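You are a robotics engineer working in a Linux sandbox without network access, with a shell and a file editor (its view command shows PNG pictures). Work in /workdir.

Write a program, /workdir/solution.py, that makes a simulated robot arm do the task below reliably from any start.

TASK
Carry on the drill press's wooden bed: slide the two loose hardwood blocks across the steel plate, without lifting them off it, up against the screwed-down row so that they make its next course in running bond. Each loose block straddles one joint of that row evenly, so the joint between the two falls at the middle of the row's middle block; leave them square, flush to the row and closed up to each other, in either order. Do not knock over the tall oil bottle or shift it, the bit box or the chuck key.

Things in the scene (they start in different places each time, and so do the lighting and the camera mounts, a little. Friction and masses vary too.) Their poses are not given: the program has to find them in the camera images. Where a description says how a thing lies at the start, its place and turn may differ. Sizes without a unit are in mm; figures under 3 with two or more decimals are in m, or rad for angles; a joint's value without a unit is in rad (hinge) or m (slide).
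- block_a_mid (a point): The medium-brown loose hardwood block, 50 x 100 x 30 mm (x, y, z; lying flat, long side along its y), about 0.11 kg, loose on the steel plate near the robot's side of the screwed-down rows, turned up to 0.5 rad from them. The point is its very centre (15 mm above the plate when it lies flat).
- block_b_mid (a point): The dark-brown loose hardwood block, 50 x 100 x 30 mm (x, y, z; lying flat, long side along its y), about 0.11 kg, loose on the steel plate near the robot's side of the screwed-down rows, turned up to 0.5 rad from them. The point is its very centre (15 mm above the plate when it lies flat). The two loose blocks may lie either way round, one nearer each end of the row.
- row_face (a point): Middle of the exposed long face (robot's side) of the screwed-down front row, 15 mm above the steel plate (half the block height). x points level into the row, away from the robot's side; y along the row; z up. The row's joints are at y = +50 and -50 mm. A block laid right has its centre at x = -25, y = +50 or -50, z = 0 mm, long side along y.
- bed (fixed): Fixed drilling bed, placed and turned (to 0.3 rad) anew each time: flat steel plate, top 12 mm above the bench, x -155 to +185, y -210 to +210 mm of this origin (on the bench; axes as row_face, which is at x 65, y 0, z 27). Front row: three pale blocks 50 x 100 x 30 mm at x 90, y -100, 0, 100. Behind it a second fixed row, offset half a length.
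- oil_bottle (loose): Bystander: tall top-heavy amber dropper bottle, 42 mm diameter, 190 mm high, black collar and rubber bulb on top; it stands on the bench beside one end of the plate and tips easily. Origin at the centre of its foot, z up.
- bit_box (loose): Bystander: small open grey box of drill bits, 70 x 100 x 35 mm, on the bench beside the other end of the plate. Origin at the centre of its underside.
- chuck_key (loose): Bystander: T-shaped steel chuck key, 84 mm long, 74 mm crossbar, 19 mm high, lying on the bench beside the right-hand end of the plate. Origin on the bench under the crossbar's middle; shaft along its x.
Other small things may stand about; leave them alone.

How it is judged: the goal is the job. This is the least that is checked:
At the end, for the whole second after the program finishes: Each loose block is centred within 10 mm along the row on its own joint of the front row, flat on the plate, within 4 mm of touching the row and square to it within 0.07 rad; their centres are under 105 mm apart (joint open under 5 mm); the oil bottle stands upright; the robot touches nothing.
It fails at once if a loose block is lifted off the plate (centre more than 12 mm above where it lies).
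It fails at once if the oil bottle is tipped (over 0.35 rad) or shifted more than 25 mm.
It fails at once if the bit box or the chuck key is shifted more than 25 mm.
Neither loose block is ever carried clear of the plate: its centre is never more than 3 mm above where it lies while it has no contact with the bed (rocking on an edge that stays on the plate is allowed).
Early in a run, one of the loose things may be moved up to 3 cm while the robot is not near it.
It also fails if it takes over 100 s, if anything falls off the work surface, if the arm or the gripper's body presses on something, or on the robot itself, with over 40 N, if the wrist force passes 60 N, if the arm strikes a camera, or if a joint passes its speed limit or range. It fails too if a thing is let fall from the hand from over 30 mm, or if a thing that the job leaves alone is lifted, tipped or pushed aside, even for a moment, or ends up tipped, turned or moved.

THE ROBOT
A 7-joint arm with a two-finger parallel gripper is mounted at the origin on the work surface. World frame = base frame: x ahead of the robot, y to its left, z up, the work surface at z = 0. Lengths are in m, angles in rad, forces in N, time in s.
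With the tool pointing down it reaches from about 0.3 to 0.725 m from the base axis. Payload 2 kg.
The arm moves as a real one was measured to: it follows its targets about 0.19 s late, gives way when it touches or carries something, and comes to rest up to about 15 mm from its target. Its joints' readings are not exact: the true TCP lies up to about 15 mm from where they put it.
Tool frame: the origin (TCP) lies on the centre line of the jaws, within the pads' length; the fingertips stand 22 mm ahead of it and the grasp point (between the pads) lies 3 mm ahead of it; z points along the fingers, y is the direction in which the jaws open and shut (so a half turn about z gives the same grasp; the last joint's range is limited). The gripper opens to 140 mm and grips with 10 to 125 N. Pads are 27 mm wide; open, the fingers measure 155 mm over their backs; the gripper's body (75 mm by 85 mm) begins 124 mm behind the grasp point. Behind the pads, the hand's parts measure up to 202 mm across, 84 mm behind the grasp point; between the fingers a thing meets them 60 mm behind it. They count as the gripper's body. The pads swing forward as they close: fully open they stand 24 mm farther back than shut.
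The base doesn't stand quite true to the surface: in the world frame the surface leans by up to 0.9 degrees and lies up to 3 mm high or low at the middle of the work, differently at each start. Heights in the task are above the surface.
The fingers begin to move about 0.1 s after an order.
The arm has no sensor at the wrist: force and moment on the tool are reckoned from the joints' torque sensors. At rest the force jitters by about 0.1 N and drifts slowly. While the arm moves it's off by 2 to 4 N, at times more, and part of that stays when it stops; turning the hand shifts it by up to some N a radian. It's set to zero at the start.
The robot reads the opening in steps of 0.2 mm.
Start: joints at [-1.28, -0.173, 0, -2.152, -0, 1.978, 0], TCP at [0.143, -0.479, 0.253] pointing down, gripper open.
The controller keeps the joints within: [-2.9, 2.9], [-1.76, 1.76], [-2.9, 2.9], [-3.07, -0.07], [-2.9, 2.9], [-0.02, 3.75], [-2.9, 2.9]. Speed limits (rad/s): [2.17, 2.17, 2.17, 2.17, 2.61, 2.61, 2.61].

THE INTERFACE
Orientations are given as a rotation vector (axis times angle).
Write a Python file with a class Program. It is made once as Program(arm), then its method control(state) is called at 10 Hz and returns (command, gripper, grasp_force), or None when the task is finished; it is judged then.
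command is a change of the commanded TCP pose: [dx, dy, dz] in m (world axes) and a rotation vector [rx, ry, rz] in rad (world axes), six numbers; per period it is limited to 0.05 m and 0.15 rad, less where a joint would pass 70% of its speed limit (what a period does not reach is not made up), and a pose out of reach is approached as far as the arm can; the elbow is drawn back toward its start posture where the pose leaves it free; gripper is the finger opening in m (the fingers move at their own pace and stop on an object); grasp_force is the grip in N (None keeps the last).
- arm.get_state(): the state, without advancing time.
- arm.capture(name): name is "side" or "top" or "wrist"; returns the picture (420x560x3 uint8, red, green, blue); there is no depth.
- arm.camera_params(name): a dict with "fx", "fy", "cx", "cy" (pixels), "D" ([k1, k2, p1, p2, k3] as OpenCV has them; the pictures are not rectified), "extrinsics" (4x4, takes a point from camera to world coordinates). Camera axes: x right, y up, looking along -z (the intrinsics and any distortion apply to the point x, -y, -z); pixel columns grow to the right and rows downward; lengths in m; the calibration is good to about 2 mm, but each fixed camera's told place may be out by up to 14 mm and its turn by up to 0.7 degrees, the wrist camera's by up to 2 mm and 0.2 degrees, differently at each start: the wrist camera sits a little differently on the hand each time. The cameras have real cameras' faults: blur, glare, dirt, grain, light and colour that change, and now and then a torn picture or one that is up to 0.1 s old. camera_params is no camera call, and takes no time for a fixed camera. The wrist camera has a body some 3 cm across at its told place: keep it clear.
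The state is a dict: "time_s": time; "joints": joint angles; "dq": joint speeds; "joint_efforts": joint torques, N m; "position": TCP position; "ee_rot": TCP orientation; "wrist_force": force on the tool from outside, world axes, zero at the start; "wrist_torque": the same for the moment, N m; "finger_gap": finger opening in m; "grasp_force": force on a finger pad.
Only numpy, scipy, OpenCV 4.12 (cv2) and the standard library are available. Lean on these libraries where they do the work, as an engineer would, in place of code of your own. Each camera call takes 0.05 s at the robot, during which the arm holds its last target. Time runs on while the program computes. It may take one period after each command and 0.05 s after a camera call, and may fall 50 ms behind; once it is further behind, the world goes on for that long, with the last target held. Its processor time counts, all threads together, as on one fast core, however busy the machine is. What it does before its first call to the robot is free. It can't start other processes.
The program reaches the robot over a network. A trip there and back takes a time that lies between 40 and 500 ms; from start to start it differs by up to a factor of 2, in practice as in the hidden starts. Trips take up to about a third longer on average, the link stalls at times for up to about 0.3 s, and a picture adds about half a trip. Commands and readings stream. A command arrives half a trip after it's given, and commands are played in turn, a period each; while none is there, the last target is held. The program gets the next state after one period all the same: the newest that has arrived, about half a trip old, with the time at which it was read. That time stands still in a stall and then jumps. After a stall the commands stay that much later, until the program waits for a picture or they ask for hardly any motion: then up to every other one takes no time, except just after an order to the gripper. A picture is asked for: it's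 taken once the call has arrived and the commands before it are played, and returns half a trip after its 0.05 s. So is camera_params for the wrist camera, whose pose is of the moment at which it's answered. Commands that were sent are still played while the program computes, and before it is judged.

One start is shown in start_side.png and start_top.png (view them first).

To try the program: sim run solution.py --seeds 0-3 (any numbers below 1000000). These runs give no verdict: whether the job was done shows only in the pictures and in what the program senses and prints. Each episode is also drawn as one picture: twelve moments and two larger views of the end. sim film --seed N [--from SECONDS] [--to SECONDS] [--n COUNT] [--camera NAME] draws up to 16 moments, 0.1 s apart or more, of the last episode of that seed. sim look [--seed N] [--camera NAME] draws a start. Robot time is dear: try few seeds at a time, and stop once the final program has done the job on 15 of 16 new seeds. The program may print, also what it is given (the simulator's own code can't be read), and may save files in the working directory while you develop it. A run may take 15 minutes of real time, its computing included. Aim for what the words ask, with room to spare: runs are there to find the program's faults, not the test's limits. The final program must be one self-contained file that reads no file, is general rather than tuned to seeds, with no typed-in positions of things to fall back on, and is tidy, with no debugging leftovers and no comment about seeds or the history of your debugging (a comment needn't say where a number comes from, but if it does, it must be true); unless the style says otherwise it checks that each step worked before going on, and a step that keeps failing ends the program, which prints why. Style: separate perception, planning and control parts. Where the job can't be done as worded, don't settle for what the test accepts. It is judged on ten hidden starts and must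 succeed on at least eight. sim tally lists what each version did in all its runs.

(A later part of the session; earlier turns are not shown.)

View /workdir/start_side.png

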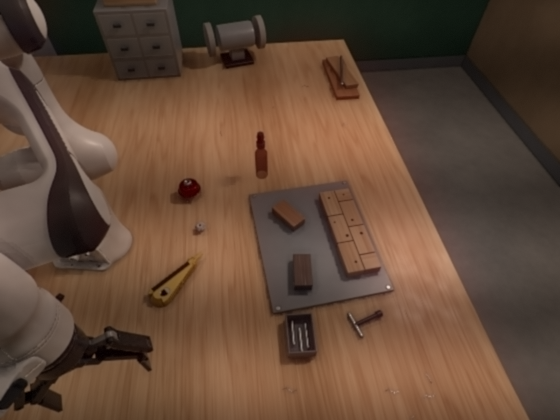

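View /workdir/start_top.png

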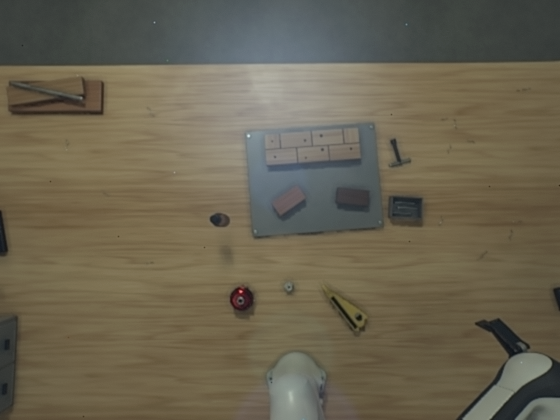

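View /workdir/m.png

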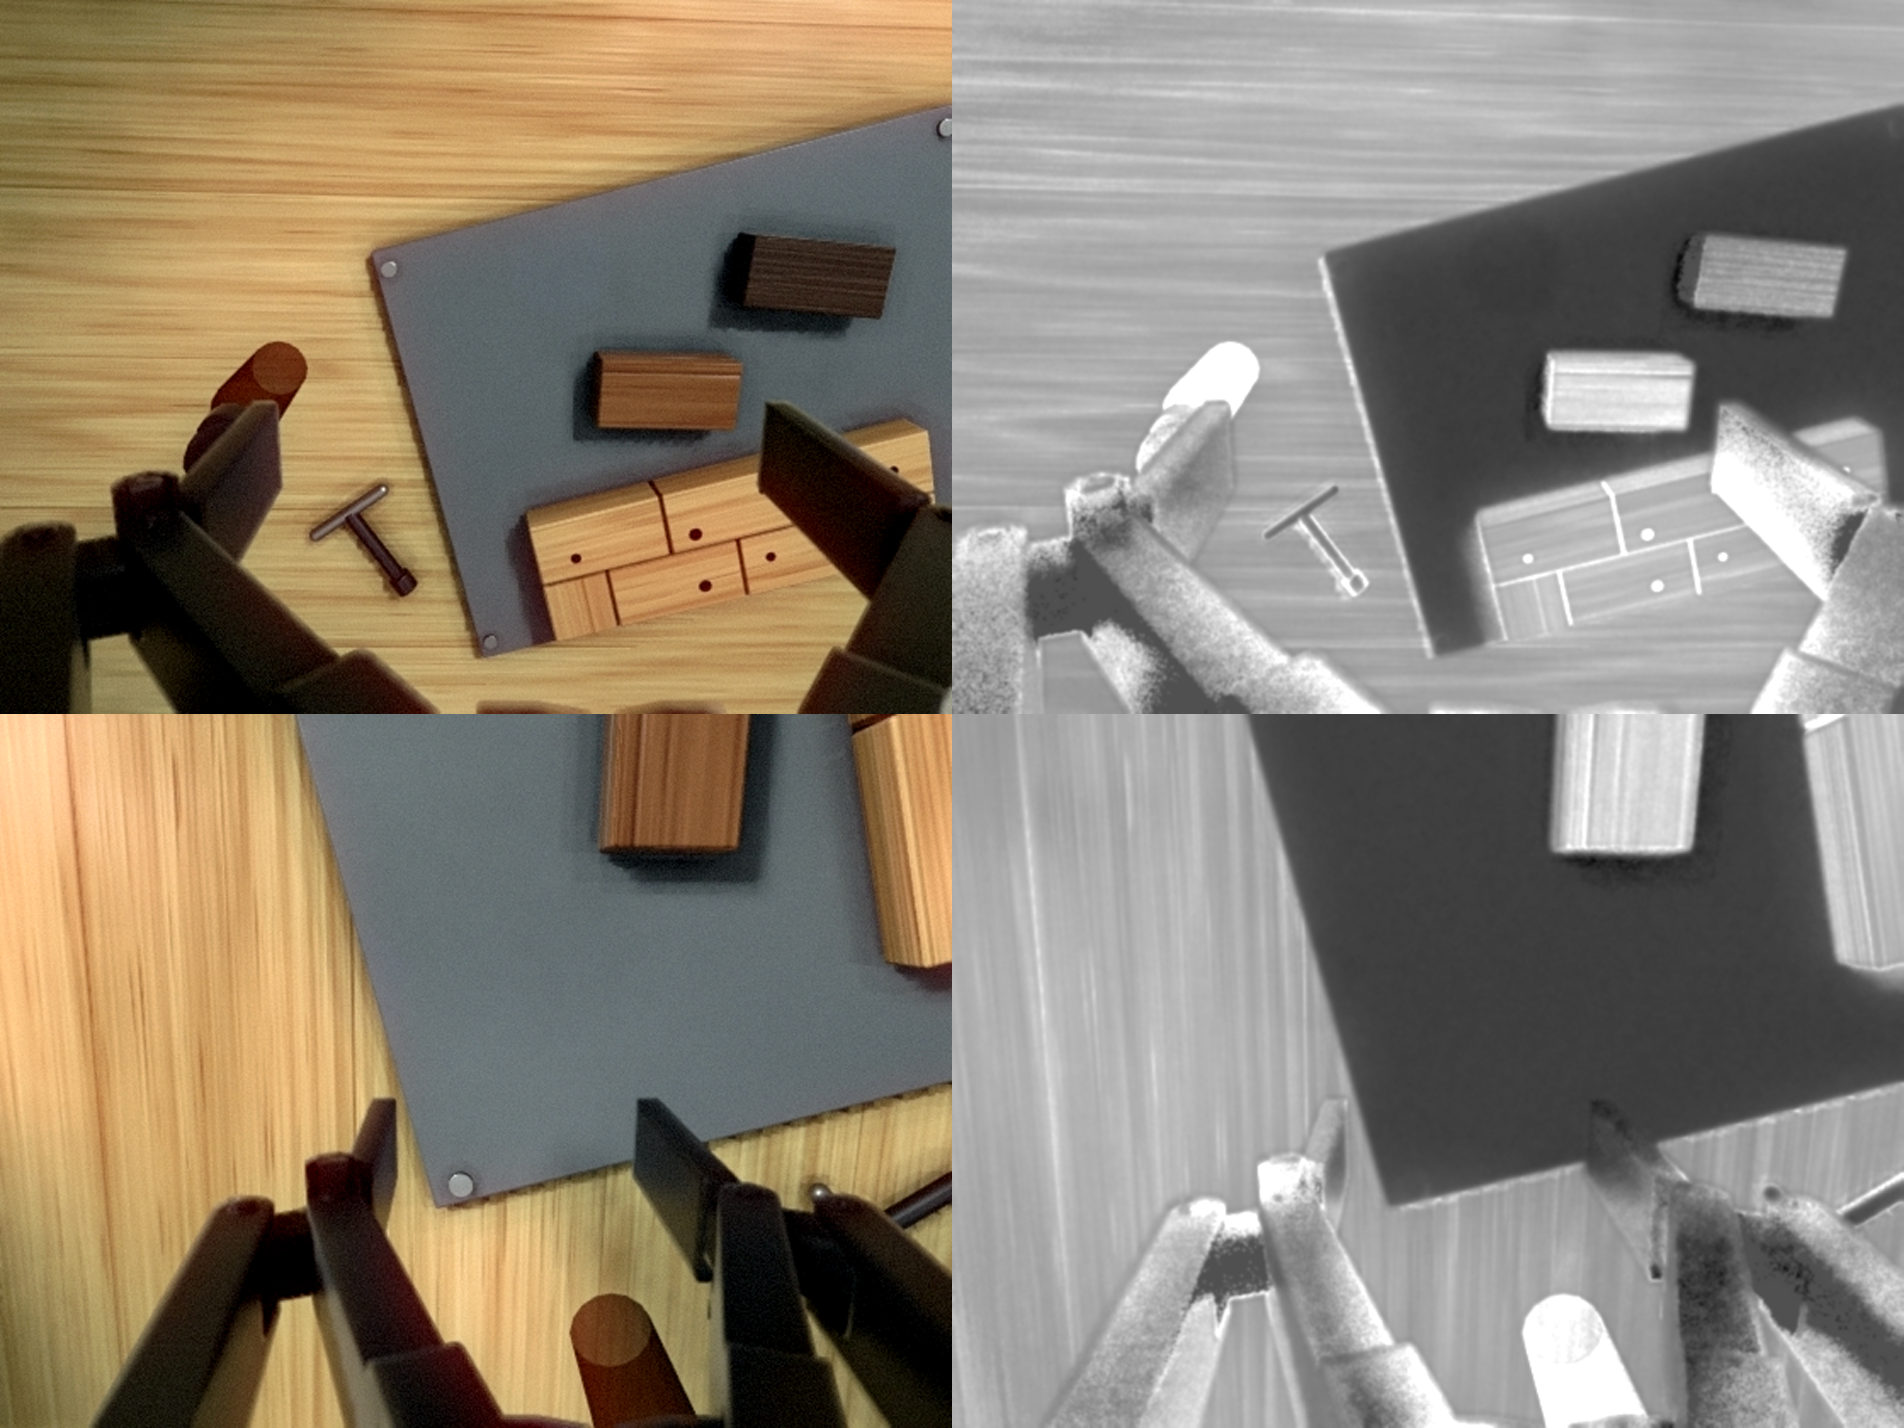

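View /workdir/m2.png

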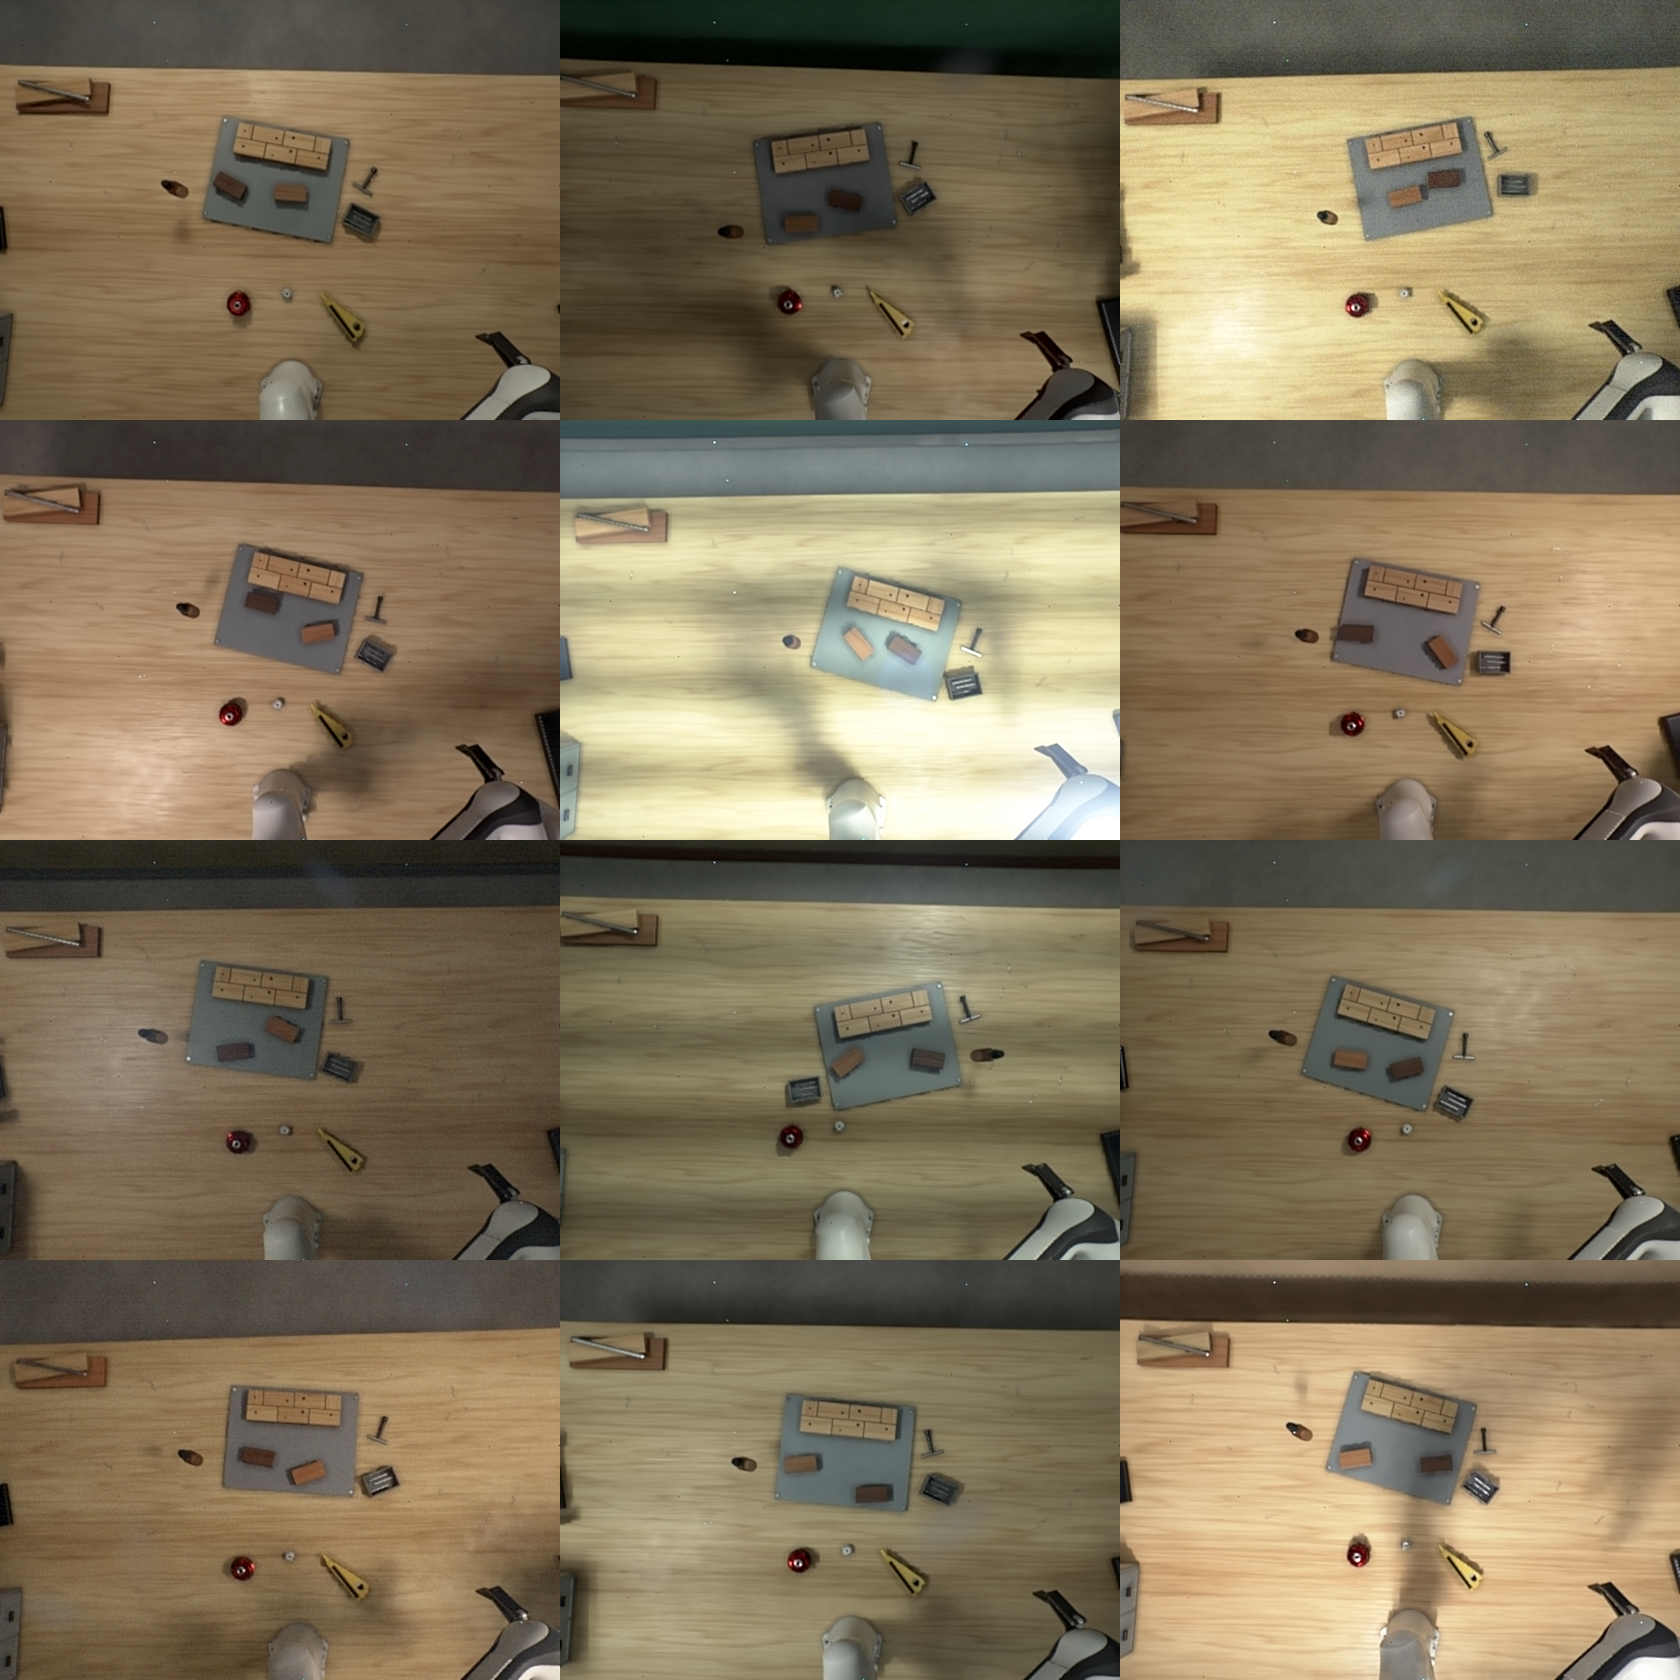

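```bash
cd /workdir; cat > p0.py <<'E'
"""Lay the two loose blocks as the next course of the drill press's wooden bed.

Each block is gripped across its width and slid, pressed down on the plate, to
just in front of its place; the shut fingers then push it home against the row.
The wrist camera checks every step, and what is still out is pushed right.

Bed frame: origin on the plate under the middle of the row's face, x into the
row, y along it, z up.  A block's pose is (x, y, turn) in that frame.
"""
from collections import Counter, deque, namedtuple
from itertools import product

import cv2
import numpy as np
from scipy.optimize import least_squares
from scipy.spatial.transform import Rotation

# The work (m).
WIDTH, LENGTH, HEIGHT = 0.050, 0.100, 0.030
PLATE_TOP = 0.012
PLATE = np.array([[-0.22, -0.21], [0.12, -0.21], [0.12, 0.21], [-0.22, 0.21]])
ROWS = np.array([[0.0, -0.15], [0.1, -0.15], [0.1, 0.15], [0.0, 0.15]])
ROW_JOINTS = np.array([[[0.0, -0.05], [0.05, -0.05]], [[0.0, 0.05], [0.05, 0.05]],
                       [[0.05, -0.15], [0.05, 0.15]], [[0.05, -0.1], [0.1, -0.1]],
                       [[0.05, 0.0], [0.1, 0.0]], [[0.05, 0.1], [0.1, 0.1]]])

# The hand (m).
PAD_WIDTH, PAD_THICKNESS, PAD_LENGTH = 0.027, 0.0075, 0.065
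FULL_OPENING = 0.140


class Failure(Exception):
    """The job cannot go on; the message says why."""


# ------------------------------------------------------------------ geometry

def frame(rotation, origin):
    matrix = np.eye(4)
    matrix[:3, :3], matrix[:3, 3] = rotation.as_matrix(), origin
    return matrix


def transform(matrix, points):
    return np.asarray(points) @ matrix[:3, :3].T + matrix[:3, 3]


def place(pose, points):
    """Planar points moved by the pose (x, y, turn)."""
    c, s = np.cos(pose[2]), np.sin(pose[2])
    return np.asarray(points) @ np.array([[c, s], [-s, c]]) + pose[:2]


def rectangle(size_x, size_y):
    return np.array([[-1, -1], [1, -1], [1, 1], [-1, 1]]) * [size_x / 2, size_y / 2]


def outline(block):
    return place(block, rectangle(WIDTH, LENGTH))


def at_height(points, z):
    return np.column_stack([points, np.broadcast_to(z, len(points))])


def prism(polygon):
    return np.vstack([at_height(polygon, 0.0), at_height(polygon, HEIGHT)])


def tip_reach(opening):
    """How far the fingertips stand ahead of the TCP; they draw back as the jaws open."""
    return 0.022 - 0.024 * (opening / FULL_OPENING) ** 2


def finger_hulls(opening):
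    """Convex point sets (tool frame) that enclose the fingers and their links."""
    tip, inner = tip_reach(opening), opening / 2
    root = tip - PAD_LENGTH
    for side in (-1, 1):
        def section(half_x, y_from, y_to, z):
            return [(x, side * y, z) for x in (-half_x, half_x) for y in (y_from, y_to)]
        yield np.array(section(0.016, inner - 0.003, inner + 0.010, tip + 0.002)
                       + section(0.016, inner - 0.003, inner + 0.012, root))
        yield np.array(section(0.021, inner - 0.003, inner + 0.045, root + 0.012)
                       + section(0.023, 0.002, 0.075, -0.130))


# ---------------------------------------------------------------- perception

BENCH, STEEL, WOOD, HIDDEN = range(4)
OUTLINE, CREASE, JOINT = range(3)
Edges = namedtuple("Edges", "owner kind start end outward")
Scene = namedtuple("Scene", "bed blocks")
Sighting = namedtuple("Sighting", "scene bed_ok block_ok block_in_view")


class View:
    """One undistorted picture, the pose it was taken from and what the hand hides in it."""

    def __init__(self, picture, params, camera_pose, hulls=()):
        self.K = np.array([[params["fx"], 0, params["cx"]], [0, params["fy"], params["cy"]], [0, 0, 1]])
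        self.position = camera_pose[:3, 3]
        self.from_world = np.diag([1.0, -1.0, -1.0, 1.0]) @ np.linalg.inv(camera_pose)
        if np.any(params["D"]):
            picture = cv2.undistort(picture, self.K, np.asarray(params["D"], float))
        self.colour = cv2.GaussianBlur(picture.astype(np.float32), (0, 0), 0.7)
        log = np.log(self.colour + 0.08 * np.median(self.colour) + 1.0)
        # High on wood, low on steel, and nearly the same in light and in shadow.
        self.warmth = log @ np.float32([1.0, -0.3, -0.7])
        self.hidden = np.zeros(picture.shape[:2], np.uint8)
        for hull in hulls:
            self.paint(self.hidden, np.eye(4), hull, 1)

    def project(self, bed, points):
        rays = transform(self.from_world @ bed, points) @ self.K.T
        return rays[:, :2] / np.maximum(rays[:, 2:], 1e-3)

    def paint(self, canvas, bed, points, value):
        hull = cv2.convexHull(np.round(self.project(bed, points)).astype(np.int32))
        cv2.fillConvexPoly(canvas, hull, value)

    def labels(self, bed, blocks):
        """What each pixel would show if the scene were as given."""
        canvas = np.full_like(self.hidden, BENCH)
        self.paint(canvas, bed, at_height(PLATE, 0.0), STEEL)
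        for polygon in [ROWS] + [outline(block) for block in blocks]:
            self.paint(canvas, bed, prism(polygon), WOOD)
        canvas[self.hidden > 0] = HIDDEN
        return canvas

    def plan_view(self, image, bed, z, low, high, cell, fill=0):
        """The image laid out on the level z of the bed frame; columns run along x."""
        cells = np.array([[cell, 0, low[0]], [0, cell, low[1]], [0, 0, z], [0, 0, 1]])
        homography = self.K @ (self.from_world @ bed)[:3] @ cells
        size = tuple(int(n) for n in np.round(np.subtract(high, low) / cell))
        return cv2.warpPerspective(image, homography, size, borderValue=fill,
                                   flags=cv2.INTER_LINEAR | cv2.WARP_INVERSE_MAP)


def best_match(plan, low, cell, layers, turns, radius, method):
    """Pose (x, y, turn) at which a template of (polygon, value) layers fits a plan view best."""
    half = int(radius / cell)
    best_score, best_pose = -np.inf, None
    for turn in turns:
        template = np.zeros((2 * half + 1, 2 * half + 1), np.float32)
        for polygon, value in layers:
            corners = 16 * (place((0, 0, turn), polygon) / cell + half)
            cv2.fillConvexPoly(template, np.round(corners).astype(np.int32), value, shift=4)
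        _, score, _, where = cv2.minMaxLoc(cv2.matchTemplate(plan, template, method))
        if score > best_score:
            best_score, best_pose = score, np.r_[low + (np.array(where) + half) * cell, turn]
    return best_pose, best_score


def search_bed(view, guess, low, high, turns):
    """Rough bed frame from the pattern of steel and wood; low and high bound it in the guess's frame."""
    cell, radius = 0.004, 0.30
    centre = PLATE.mean(axis=0)
    low, high = low + centre - radius, high + centre + radius
    seen = view.plan_view(1 - view.hidden, guess, 0.0, low, high, cell) > 0
    plan = view.plan_view(view.warmth, guess, 0.0, low, high, cell)
    steel, wood = np.percentile(plan[seen], [5, 70])
    plan = np.where(seen, np.clip(2 * (plan - steel) / (wood - steel) - 1, -1, 1), 0).astype(np.float32)
    layers = [((PLATE - centre) * 1.15, 1.0), (PLATE - centre, -1.0), (ROWS - centre, 1.0)]
    pose, _ = best_match(plan, low, cell, layers, turns, radius, cv2.TM_CCORR)
    origin = place(pose, -centre)
    return guess @ frame(Rotation.from_euler("z", pose[2]), [*origin, 0.0])


def search_block(view, bed, others, near=None):
    """Rough pose of a block on the steel that the other blocks leave free."""
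    cell, radius = 0.002, 0.07
    free = view.labels(bed, others) == STEEL
    free = cv2.erode(free.astype(np.uint8), np.ones((5, 5), np.uint8)) > 0
    if not free.any():
        return near
    excess = view.warmth - np.median(view.warmth[free])
    scale = max(0.3 * np.percentile(excess[free], 98), 0.05)
    woodness = np.where(free, np.clip(excess / scale - 0.6, -0.6, 1.0), 0).astype(np.float32)
    if near is None:
        low, high = PLATE[0], np.array([-WIDTH / 2, PLATE[2, 1]])
    else:
        low, high = near[:2] - 0.05, near[:2] + 0.05
    low, high = low - radius, high + radius
    plan = view.plan_view(woodness, bed, HEIGHT / 2, low, high, cell)
    layers = [(rectangle(WIDTH + 0.025, LENGTH + 0.025), -0.4), (rectangle(WIDTH, LENGTH), 1.0)]
    return best_match(plan, low, cell, layers, np.arange(-0.9, 0.91, 0.06), radius, cv2.TM_CCORR)[0]


def model_edges(view, scene):
    """Short pieces of the scene's level edges, each in its owner's frame (0 the bed, then the blocks)."""
    eye = transform(np.linalg.inv(scene.bed), view.position)
    pieces = []

    def add(owner, kind, a, b, z, step):
        count = max(2, round(np.linalg.norm(b - a) / step))
        marks = a + np.linspace(0.05, 0.95, count + 1)[:, None] * (b - a)
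        outward = np.array([b[1] - a[1], a[0] - b[0], 0.0]) / np.linalg.norm(b - a)
        pieces.extend((owner, kind, [*p, z], [*q, z], outward) for p, q in zip(marks, marks[1:]))

    for a, b in zip(np.roll(PLATE, -1, axis=0), PLATE):
        add(0, OUTLINE, a, b, 0.0, 0.02)
    for a, b in ROW_JOINTS:
        add(0, JOINT, a, b, HEIGHT, 0.015)
    boxes = [(0, ROWS, np.zeros(3))]
    boxes += [(i + 1, rectangle(WIDTH, LENGTH), block) for i, block in enumerate(scene.blocks)]
    for owner, polygon, pose in boxes:
        for a, b in zip(polygon, np.roll(polygon, -1, axis=0)):
            p, q = place(pose, [a, b])
            side_shows = (eye[:2] - p) @ [q[1] - p[1], p[0] - q[0]] > 0
            step = 0.011 if owner else 0.016
            add(owner, OUTLINE, a, b, 0.0 if side_shows else HEIGHT, step)
            if side_shows:
                add(owner, CREASE, a, b, HEIGHT, step)
    return Edges(*(np.array(column) for column in zip(*pieces)))


def edge_pixels(view, scene, owner, points):
    poses = np.vstack([np.zeros(3), *scene.blocks])[owner]
    c, s = np.cos(poses[:, 2]), np.sin(poses[:, 2])
    x, y, z = points.T
    return view.project(scene.bed, np.column_stack([poses[:, 0] + c * x - s * y, poses[:, 1] + s * x + c * y, z]))


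def measure_edges(view, scene, window, fine):
    """Look across each visible piece of edge, up to `window` pixels, for where it really lies.

    The rough pass uses only the step from wood to steel, which shadows cannot mimic; the fine
    pass uses the sharper step in brightness.  Returns the pieces, the pixels found, the pieces'
    normals in the picture and whether each was found.
    """
    edges = model_edges(view, scene)
    start, end = (edge_pixels(view, scene, edges.owner, p) for p in (edges.start, edges.end))
    middle = (start + end) / 2
    normal = (end - start)[:, ::-1] * [1, -1]
    normal /= np.linalg.norm(normal, axis=1, keepdims=True)
    outside = edge_pixels(view, scene, edges.owner, (edges.start + edges.end) / 2 + 0.003 * edges.outward)
    normal *= np.sign(np.sum((outside - middle) * normal, axis=1))[:, None]

    spacing = 0.5
    offsets = np.arange(-window - 1.5, window + 1.6, spacing)
    along = start[:, None] + np.linspace(0, 1, 7)[:, None] * (end - start)[:, None]
    grid = (along[:, :, None] + offsets[:, None] * normal[:, None, None]).astype(np.float32)

    def sample(image, interpolation=cv2.INTER_LINEAR, fill=0):
        values = cv2.remap(image, grid.reshape(len(grid), -1, 2), None, interpolation, borderValue=fill)
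        return values.reshape(*grid.shape[:3], -1)

    labels = sample(view.labels(scene.bed, scene.blocks), cv2.INTER_NEAREST, HIDDEN)[..., 0]
    clear = (labels != HIDDEN).all(axis=1)
    on_steel = (labels[:, :, np.searchsorted(offsets, 3.0)] == STEEL).all(axis=1)
    visible = clear[:, np.abs(offsets) <= 3].all(axis=1) & np.where(edges.kind == OUTLINE, on_steel, fine)

    warmth = sample(view.warmth).mean(axis=1)[..., 0]
    response = warmth[:, :-4] - warmth[:, 4:]
    floor = 0.035
    if fine:
        colour = sample(view.colour).mean(axis=1)
        colour /= colour.mean(axis=(1, 2), keepdims=True) + 3.0
        step = np.linalg.norm(colour[:, 3:-1] - colour[:, 1:-3], axis=2)
        valley = (colour[:, :-4] + colour[:, 4:] - 2 * colour[:, 2:-2]).sum(axis=2)
        response = np.where((edges.kind == JOINT)[:, None], valley, step)
        floor = 0.05
    response = response * (clear[:, :-4] & clear[:, 4:])
    offsets = offsets[2:-2]

    peaks = (response[:, 1:-1] >= response[:, :-2]) & (response[:, 1:-1] > response[:, 2:])
    merit = peaks * response[:, 1:-1] * np.exp(-0.5 * (offsets[1:-1] / window) ** 2)
    rows, best = np.arange(len(grid)), merit.argmax(axis=1) + 1
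    before, top, after = (response[rows, best + k] for k in (-1, 0, 1))
    found = (merit.max(axis=1) > 0) & (top > floor)
    shift = offsets[best] + found * spacing * 0.5 * (after - before) / np.maximum(2 * top - before - after, 1e-6)
    pixels = middle + shift[:, None] * normal
    return Edges(*(column[visible] for column in edges)), pixels[visible], normal[visible], found[visible]


def fit_scene(view, scene, bed_sigma, windows=(14, 7, 4)):
    """Fit the bed (six freedoms) and the blocks (three each) to the picture's edges."""
    pivot = transform(np.linalg.inv(scene.bed), view.position) * [1, 1, 0]
    sigma = np.r_[bed_sigma, np.tile([0.01, 0.01, 0.2], len(scene.blocks))]

    def moved(x):
        change = x * sigma
        turn = Rotation.from_rotvec(change[3:6])
        bed = scene.bed @ frame(turn, change[:3] + pivot - turn.apply(pivot))
        return Scene(bed, [block + d for block, d in zip(scene.blocks, change[6:].reshape(-1, 3))])

    x = np.zeros(len(sigma))
    for window, fine in [(w, False) for w in windows] + [(2.5, True), (2.0, True)]:
        edges, pixels, normal, found = measure_edges(view, moved(x), window, fine)
        middle = (edges.start + edges.end) / 2

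        def misses(x):
            return np.sum((edge_pixels(view, moved(x), edges.owner, middle) - pixels) * normal, axis=1)

        def residuals(x):
            miss, scale = misses(x)[found], window / 3
            return np.r_[np.sign(miss) * scale * np.sqrt(np.log1p((miss / scale) ** 2)), x]

        x = least_squares(residuals, x, method="lm", ftol=1e-3, xtol=1e-3).x

    edges, pixels, normal, found = measure_edges(view, moved(x), 6, False)
    middle = (edges.start + edges.end) / 2
    agrees = found & (np.abs(misses(x)) < 2.5)
    across = np.abs(edges.outward[:, 0]) > 0.5
    in_view, ok = [], []
    for owner in range(len(scene.blocks) + 1):
        groups = [agrees[(edges.owner == owner) & (across == way)] for way in (True, False)]
        in_view.append(len(groups[0]) >= 5 and len(groups[1]) >= 2)
        ok.append(in_view[-1] and min(group.mean() for group in groups) >= 0.5)
    return Sighting(moved(x), ok[0], ok[1:], in_view[1:])


def survey(view):
    """First, rough scene from the overhead picture, or None if it is not recognised."""
    level = frame(Rotation.identity(), [0.0, 0.0, PLATE_TOP])
    bed = search_bed(view, level, np.array([0.40, -0.35]), np.array([0.80, 0.35]), np.arange(-0.4, 0.41, 0.04))
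    sigma = [0.02, 0.02, 0.01, 0.005, 0.005, 0.05]
    bed = fit_scene(view, Scene(bed, []), sigma, (6, 4)).scene.bed
    blocks = []
    for _ in range(2):
        blocks.append(search_block(view, bed, blocks))
    if any(block is None for block in blocks):
        return None
    sighting = fit_scene(view, Scene(bed, sorted(blocks, key=lambda block: block[1])), sigma, (3,))
    return sighting.scene if sighting.bed_ok else None


def track(view, scene, rough):
    """Update the scene from a wrist picture; a block that is not where it was is searched for."""
    sigma = [0.004, 0.004, 0.003, 0.005, 0.005, 0.01]
    if rough:
        span = np.full(2, 0.06)
        bed = search_bed(view, scene.bed, -span, span, np.arange(-0.06, 0.061, 0.02))
        scene, sigma = Scene(bed, scene.blocks), [0.02, 0.02, 0.02, 0.015, 0.015, 0.03]
    sighting = fit_scene(view, scene, sigma)
    lost = [i for i in range(2) if sighting.block_in_view[i] and not sighting.block_ok[i]]
    if sighting.bed_ok and lost:
        bed, blocks = sighting.scene.bed, list(sighting.scene.blocks)
        for i in lost:
            blocks[i] = search_block(view, bed, [blocks[1 - i]], scene.blocks[i])
        sighting = fit_scene(view, Scene(bed, blocks), sigma)
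    blocks = [new if ok else old for new, old, ok in zip(sighting.scene.blocks, scene.blocks, sighting.block_ok)]
    return sighting._replace(scene=Scene(sighting.scene.bed, blocks))
E
cat > viz.py <<'E'
import numpy as np,cv2
def draw(S,view,scene,sc=2):
    im=view.colour; im=np.clip(im*(110/np.median(im)),0,255).astype(np.uint8)[:,:,::-1]
    im=cv2.resize(im,None,fx=sc,fy=sc,interpolation=cv2.INTER_CUBIC)
    cs,_=cv2.findContours(cv2.resize(view.hidden,None,fx=sc,fy=sc),cv2.RETR_LIST,cv2.CHAIN_APPROX_SIMPLE)
    cv2.drawContours(im,cs,-1,(255,0,255),1)
    if scene is None: return im
    e,px,n,f=S.measure_edges(view,scene,2.0,True)
    a,b=(S.edge_pixels(view,scene,e.owner,p) for p in (e.start,e.end))
    for p,q,k in zip(a,b,f):
        q=p+(q-p)*.6
        cv2.line(im,tuple((((p+.5)*sc-.5)*16).astype(int)),tuple((((q+.5)*sc-.5)*16).astype(int)),(0,255,0) if k else (0,0,255),1,cv2.LINE_AA,4)
    return im
E
cat > t1.py <<'E'
import p0 as S,pickle,glob,cv2,numpy as np,time,viz,mont
from scipy.spatial.transform import Rotation as R
np.set_printoptions(precision=4,suppress=True,linewidth=200)
rec,log=pickle.load(open(glob.glob('data/probe*')[0],'rb'))
cp=rec[0][2];o=[]
for f in ['start_top.png']+['pics/look_%d.png'%i for i in range(1,19)]:
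    t=time.time();v=S.View(cv2.imread(f)[:,:,::-1].copy(),cp,cp['extrinsics']);s=S.survey(v)
    print(f,round(time.time()-t,2),s and (s.bed[:3,3],s.blocks)); o.append(viz.draw(S,v,s)[200:640,280:860])
mont.mont(o,'m.png',5,.7)
s=S.survey(S.View(rec[0][1],cp,cp['extrinsics']));o=[];print(s.bed[:3,3],s.blocks)
for k,i in enumerate((3,4,5,8,9)):
    n,im,c,st=rec[i];T=S.frame(R.from_rotvec(st['ee_rot']),st['position']);t=time.time()
    v=S.View(im,c,c['extrinsics'],[S.transform(T,h) for h in S.finger_hulls(st['finger_gap'])])
    g=S.track(v,s,k==0);s=g.scene
    print(round(time.time()-t,2),g[1:],s.bed[:3,3],R.from_matrix(s.bed[:3,:3]).as_rotvec(),s.blocks);o.append(viz.draw(S,v,s))
mont.mont(o[:4],'m2.png',2,.9)
E
python3 t1.py
```

View /workdir/m.png

View /workdir/m2.png

```text
start_top.png 0.16 (array([ 0.6812, -0.0604,  0.021 ]), [array([-0.1164, -0.1147, -0.1647]), array([-0.114 ,  0.0849,  0.5376])])
pics/look_1.png 0.2 (array([0.56  , 0.2169, 0.0238]), [array([-0.0701, -0.0265, -0.2051]), array([-0.1279,  0.0867, -0.3498])])
pics/look_2.png 0.21 (array([ 0.5356, -0.1159,  0.0107]), [array([-0.0594, -0.0318,  0.0004]), array([-0.1331,  0.098 , -0.2355])])
pics/look_3.png 0.14 (array([ 0.5756, -0.0141, -0.0007]), [array([-0.1517, -0.1217, -0.6269]), array([-0.0976,  0.0455,  0.185 ])])
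pics/look_4.png 0.14 (array([ 0.6157, -0.0771,  0.02  ]), [array([-0.1153, -0.1302, -0.6676]), array([-0.1601,  0.1433, -0.2907])])
pics/look_5.png 0.14 (array([0.5981, 0.0198, 0.0219]), [array([-0.0944, -0.0484,  0.1637]), array([-0.0897,  0.1438, -0.2601])])
pics/look_6.png 0.14 (array([ 0.5536, -0.02  ,  0.0278]), [array([-0.1304, -0.1049,  0.7184]), array([-0.1515,  0.0834,  0.0908])])
pics/look_7.png 0.14 (array([0.687 , 0.0482, 0.016 ]), [array([-0.0907, -0.053 ,  0.1388]), array([-0.1036,  0.1356, -0.2895])])
pics/look_8.png 0.14 (array([0.6675, 0.1003, 0.0315]), [array([-0.1153, -0.0566, -0.3511]), array([-0.1678,  0.0881, -0.0873])])
pics/look_9.png 0.17 (array([ 0.687 , -0.009 ,  0.0138]), [array([-0.0737, -0.0728, -0.1123]), array([-0.1049,  0.0585,  0.1365])])
pics/look_10.png 0.16 (array([0.648 , 0.0049, 0.0162]), [array([-0.1046, -0.1055,  0.3825]), array([-0.0538,  0.0892, -0.0144])])
pics/look_11.png 0.14 (array([ 0.5655, -0.1136,  0.0176]), [array([-0.0869, -0.0676, -0.2783]), array([-0.1036,  0.0755, -0.5503])])
pics/look_12.png 0.15 (array([0.6112, 0.0123, 0.0146]), [array([-0.1248, -0.1322, -0.729 ]), array([-0.1206,  0.147 ,  0.174 ])])
pics/look_13.png 0.15 (array([0.6828, 0.1149, 0.0167]), [array([-0.0731, -0.0861, -0.3764]), array([-0.166 ,  0.0561,  0.2663])])
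pics/look_14.png 0.14 (array([ 0.5978, -0.1007,  0.0074]), [array([-0.1169, -0.1095, -0.3828]), array([-0.0772,  0.1395,  0.4901])])
pics/look_15.png 0.14 (array([0.6049, 0.1028, 0.0291]), [array([-0.1013, -0.1107,  0.5234]), array([-0.1231,  0.064 ,  0.1388])])
pics/look_16.png 0.15 (array([0.6803, 0.0036, 0.0101]), [array([-0.1521, -0.0585,  0.3904]), array([-0.1144,  0.1034, -0.1109])])
pics/look_17.png 0.14 (array([0.6375, 0.0252, 0.0261]), [array([-0.1722, -0.0969,  0.148 ]), array([-0.1035,  0.1345,  0.1703])])
pics/look_18.png 0.15 (array([0.6852, 0.027 , 0.0173]), [array([-0.102 , -0.1294,  0.3499]), array([-0.1581,  0.1227,  0.4482])])
[0.56   0.217  0.0234] [array([-0.0701, -0.0269, -0.2044]), array([-0.1279,  0.0866, -0.3462])]
0.06 (np.True_, [np.True_, np.True_], [True, True]) [0.5759 0.1839 0.0048] [-0.0244 -0.009   0.2565] [array([-0.0727, -0.0294, -0.2836]), array([-0.1289,  0.088 , -0.3458])]
0.04 (np.True_, [np.True_, np.True_], [True, True]) [0.5756 0.1869 0.0064] [-0.0251 -0.0105  0.2597] [array([-0.0726, -0.0296, -0.2832]), array([-0.1287,  0.0885, -0.3427])]
0.05 (np.True_, [np.True_, False], [True, False]) [0.5738 0.1901 0.0088] [-0.0235 -0.0099  0.2626] [array([-0.0726, -0.03  , -0.2523]), array([-0.1287,  0.0885, -0.3427])]
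0.05 (np.True_, [np.True_, False], [True, False]) [0.5723 0.1948 0.0088] [-0.0247 -0.0108  0.2714] [array([-0.0728, -0.0301, -0.2796]), array([-0.1287,  0.0885, -0.3427])]
0.05 (False, [False, False], [False, False]) [0.5747 0.1932 0.0087] [-0.0246 -0.0107  0.2656] [array([-0.0728, -0.0301, -0.2796]), array([-0.1287,  0.0885, -0.3427])]
```

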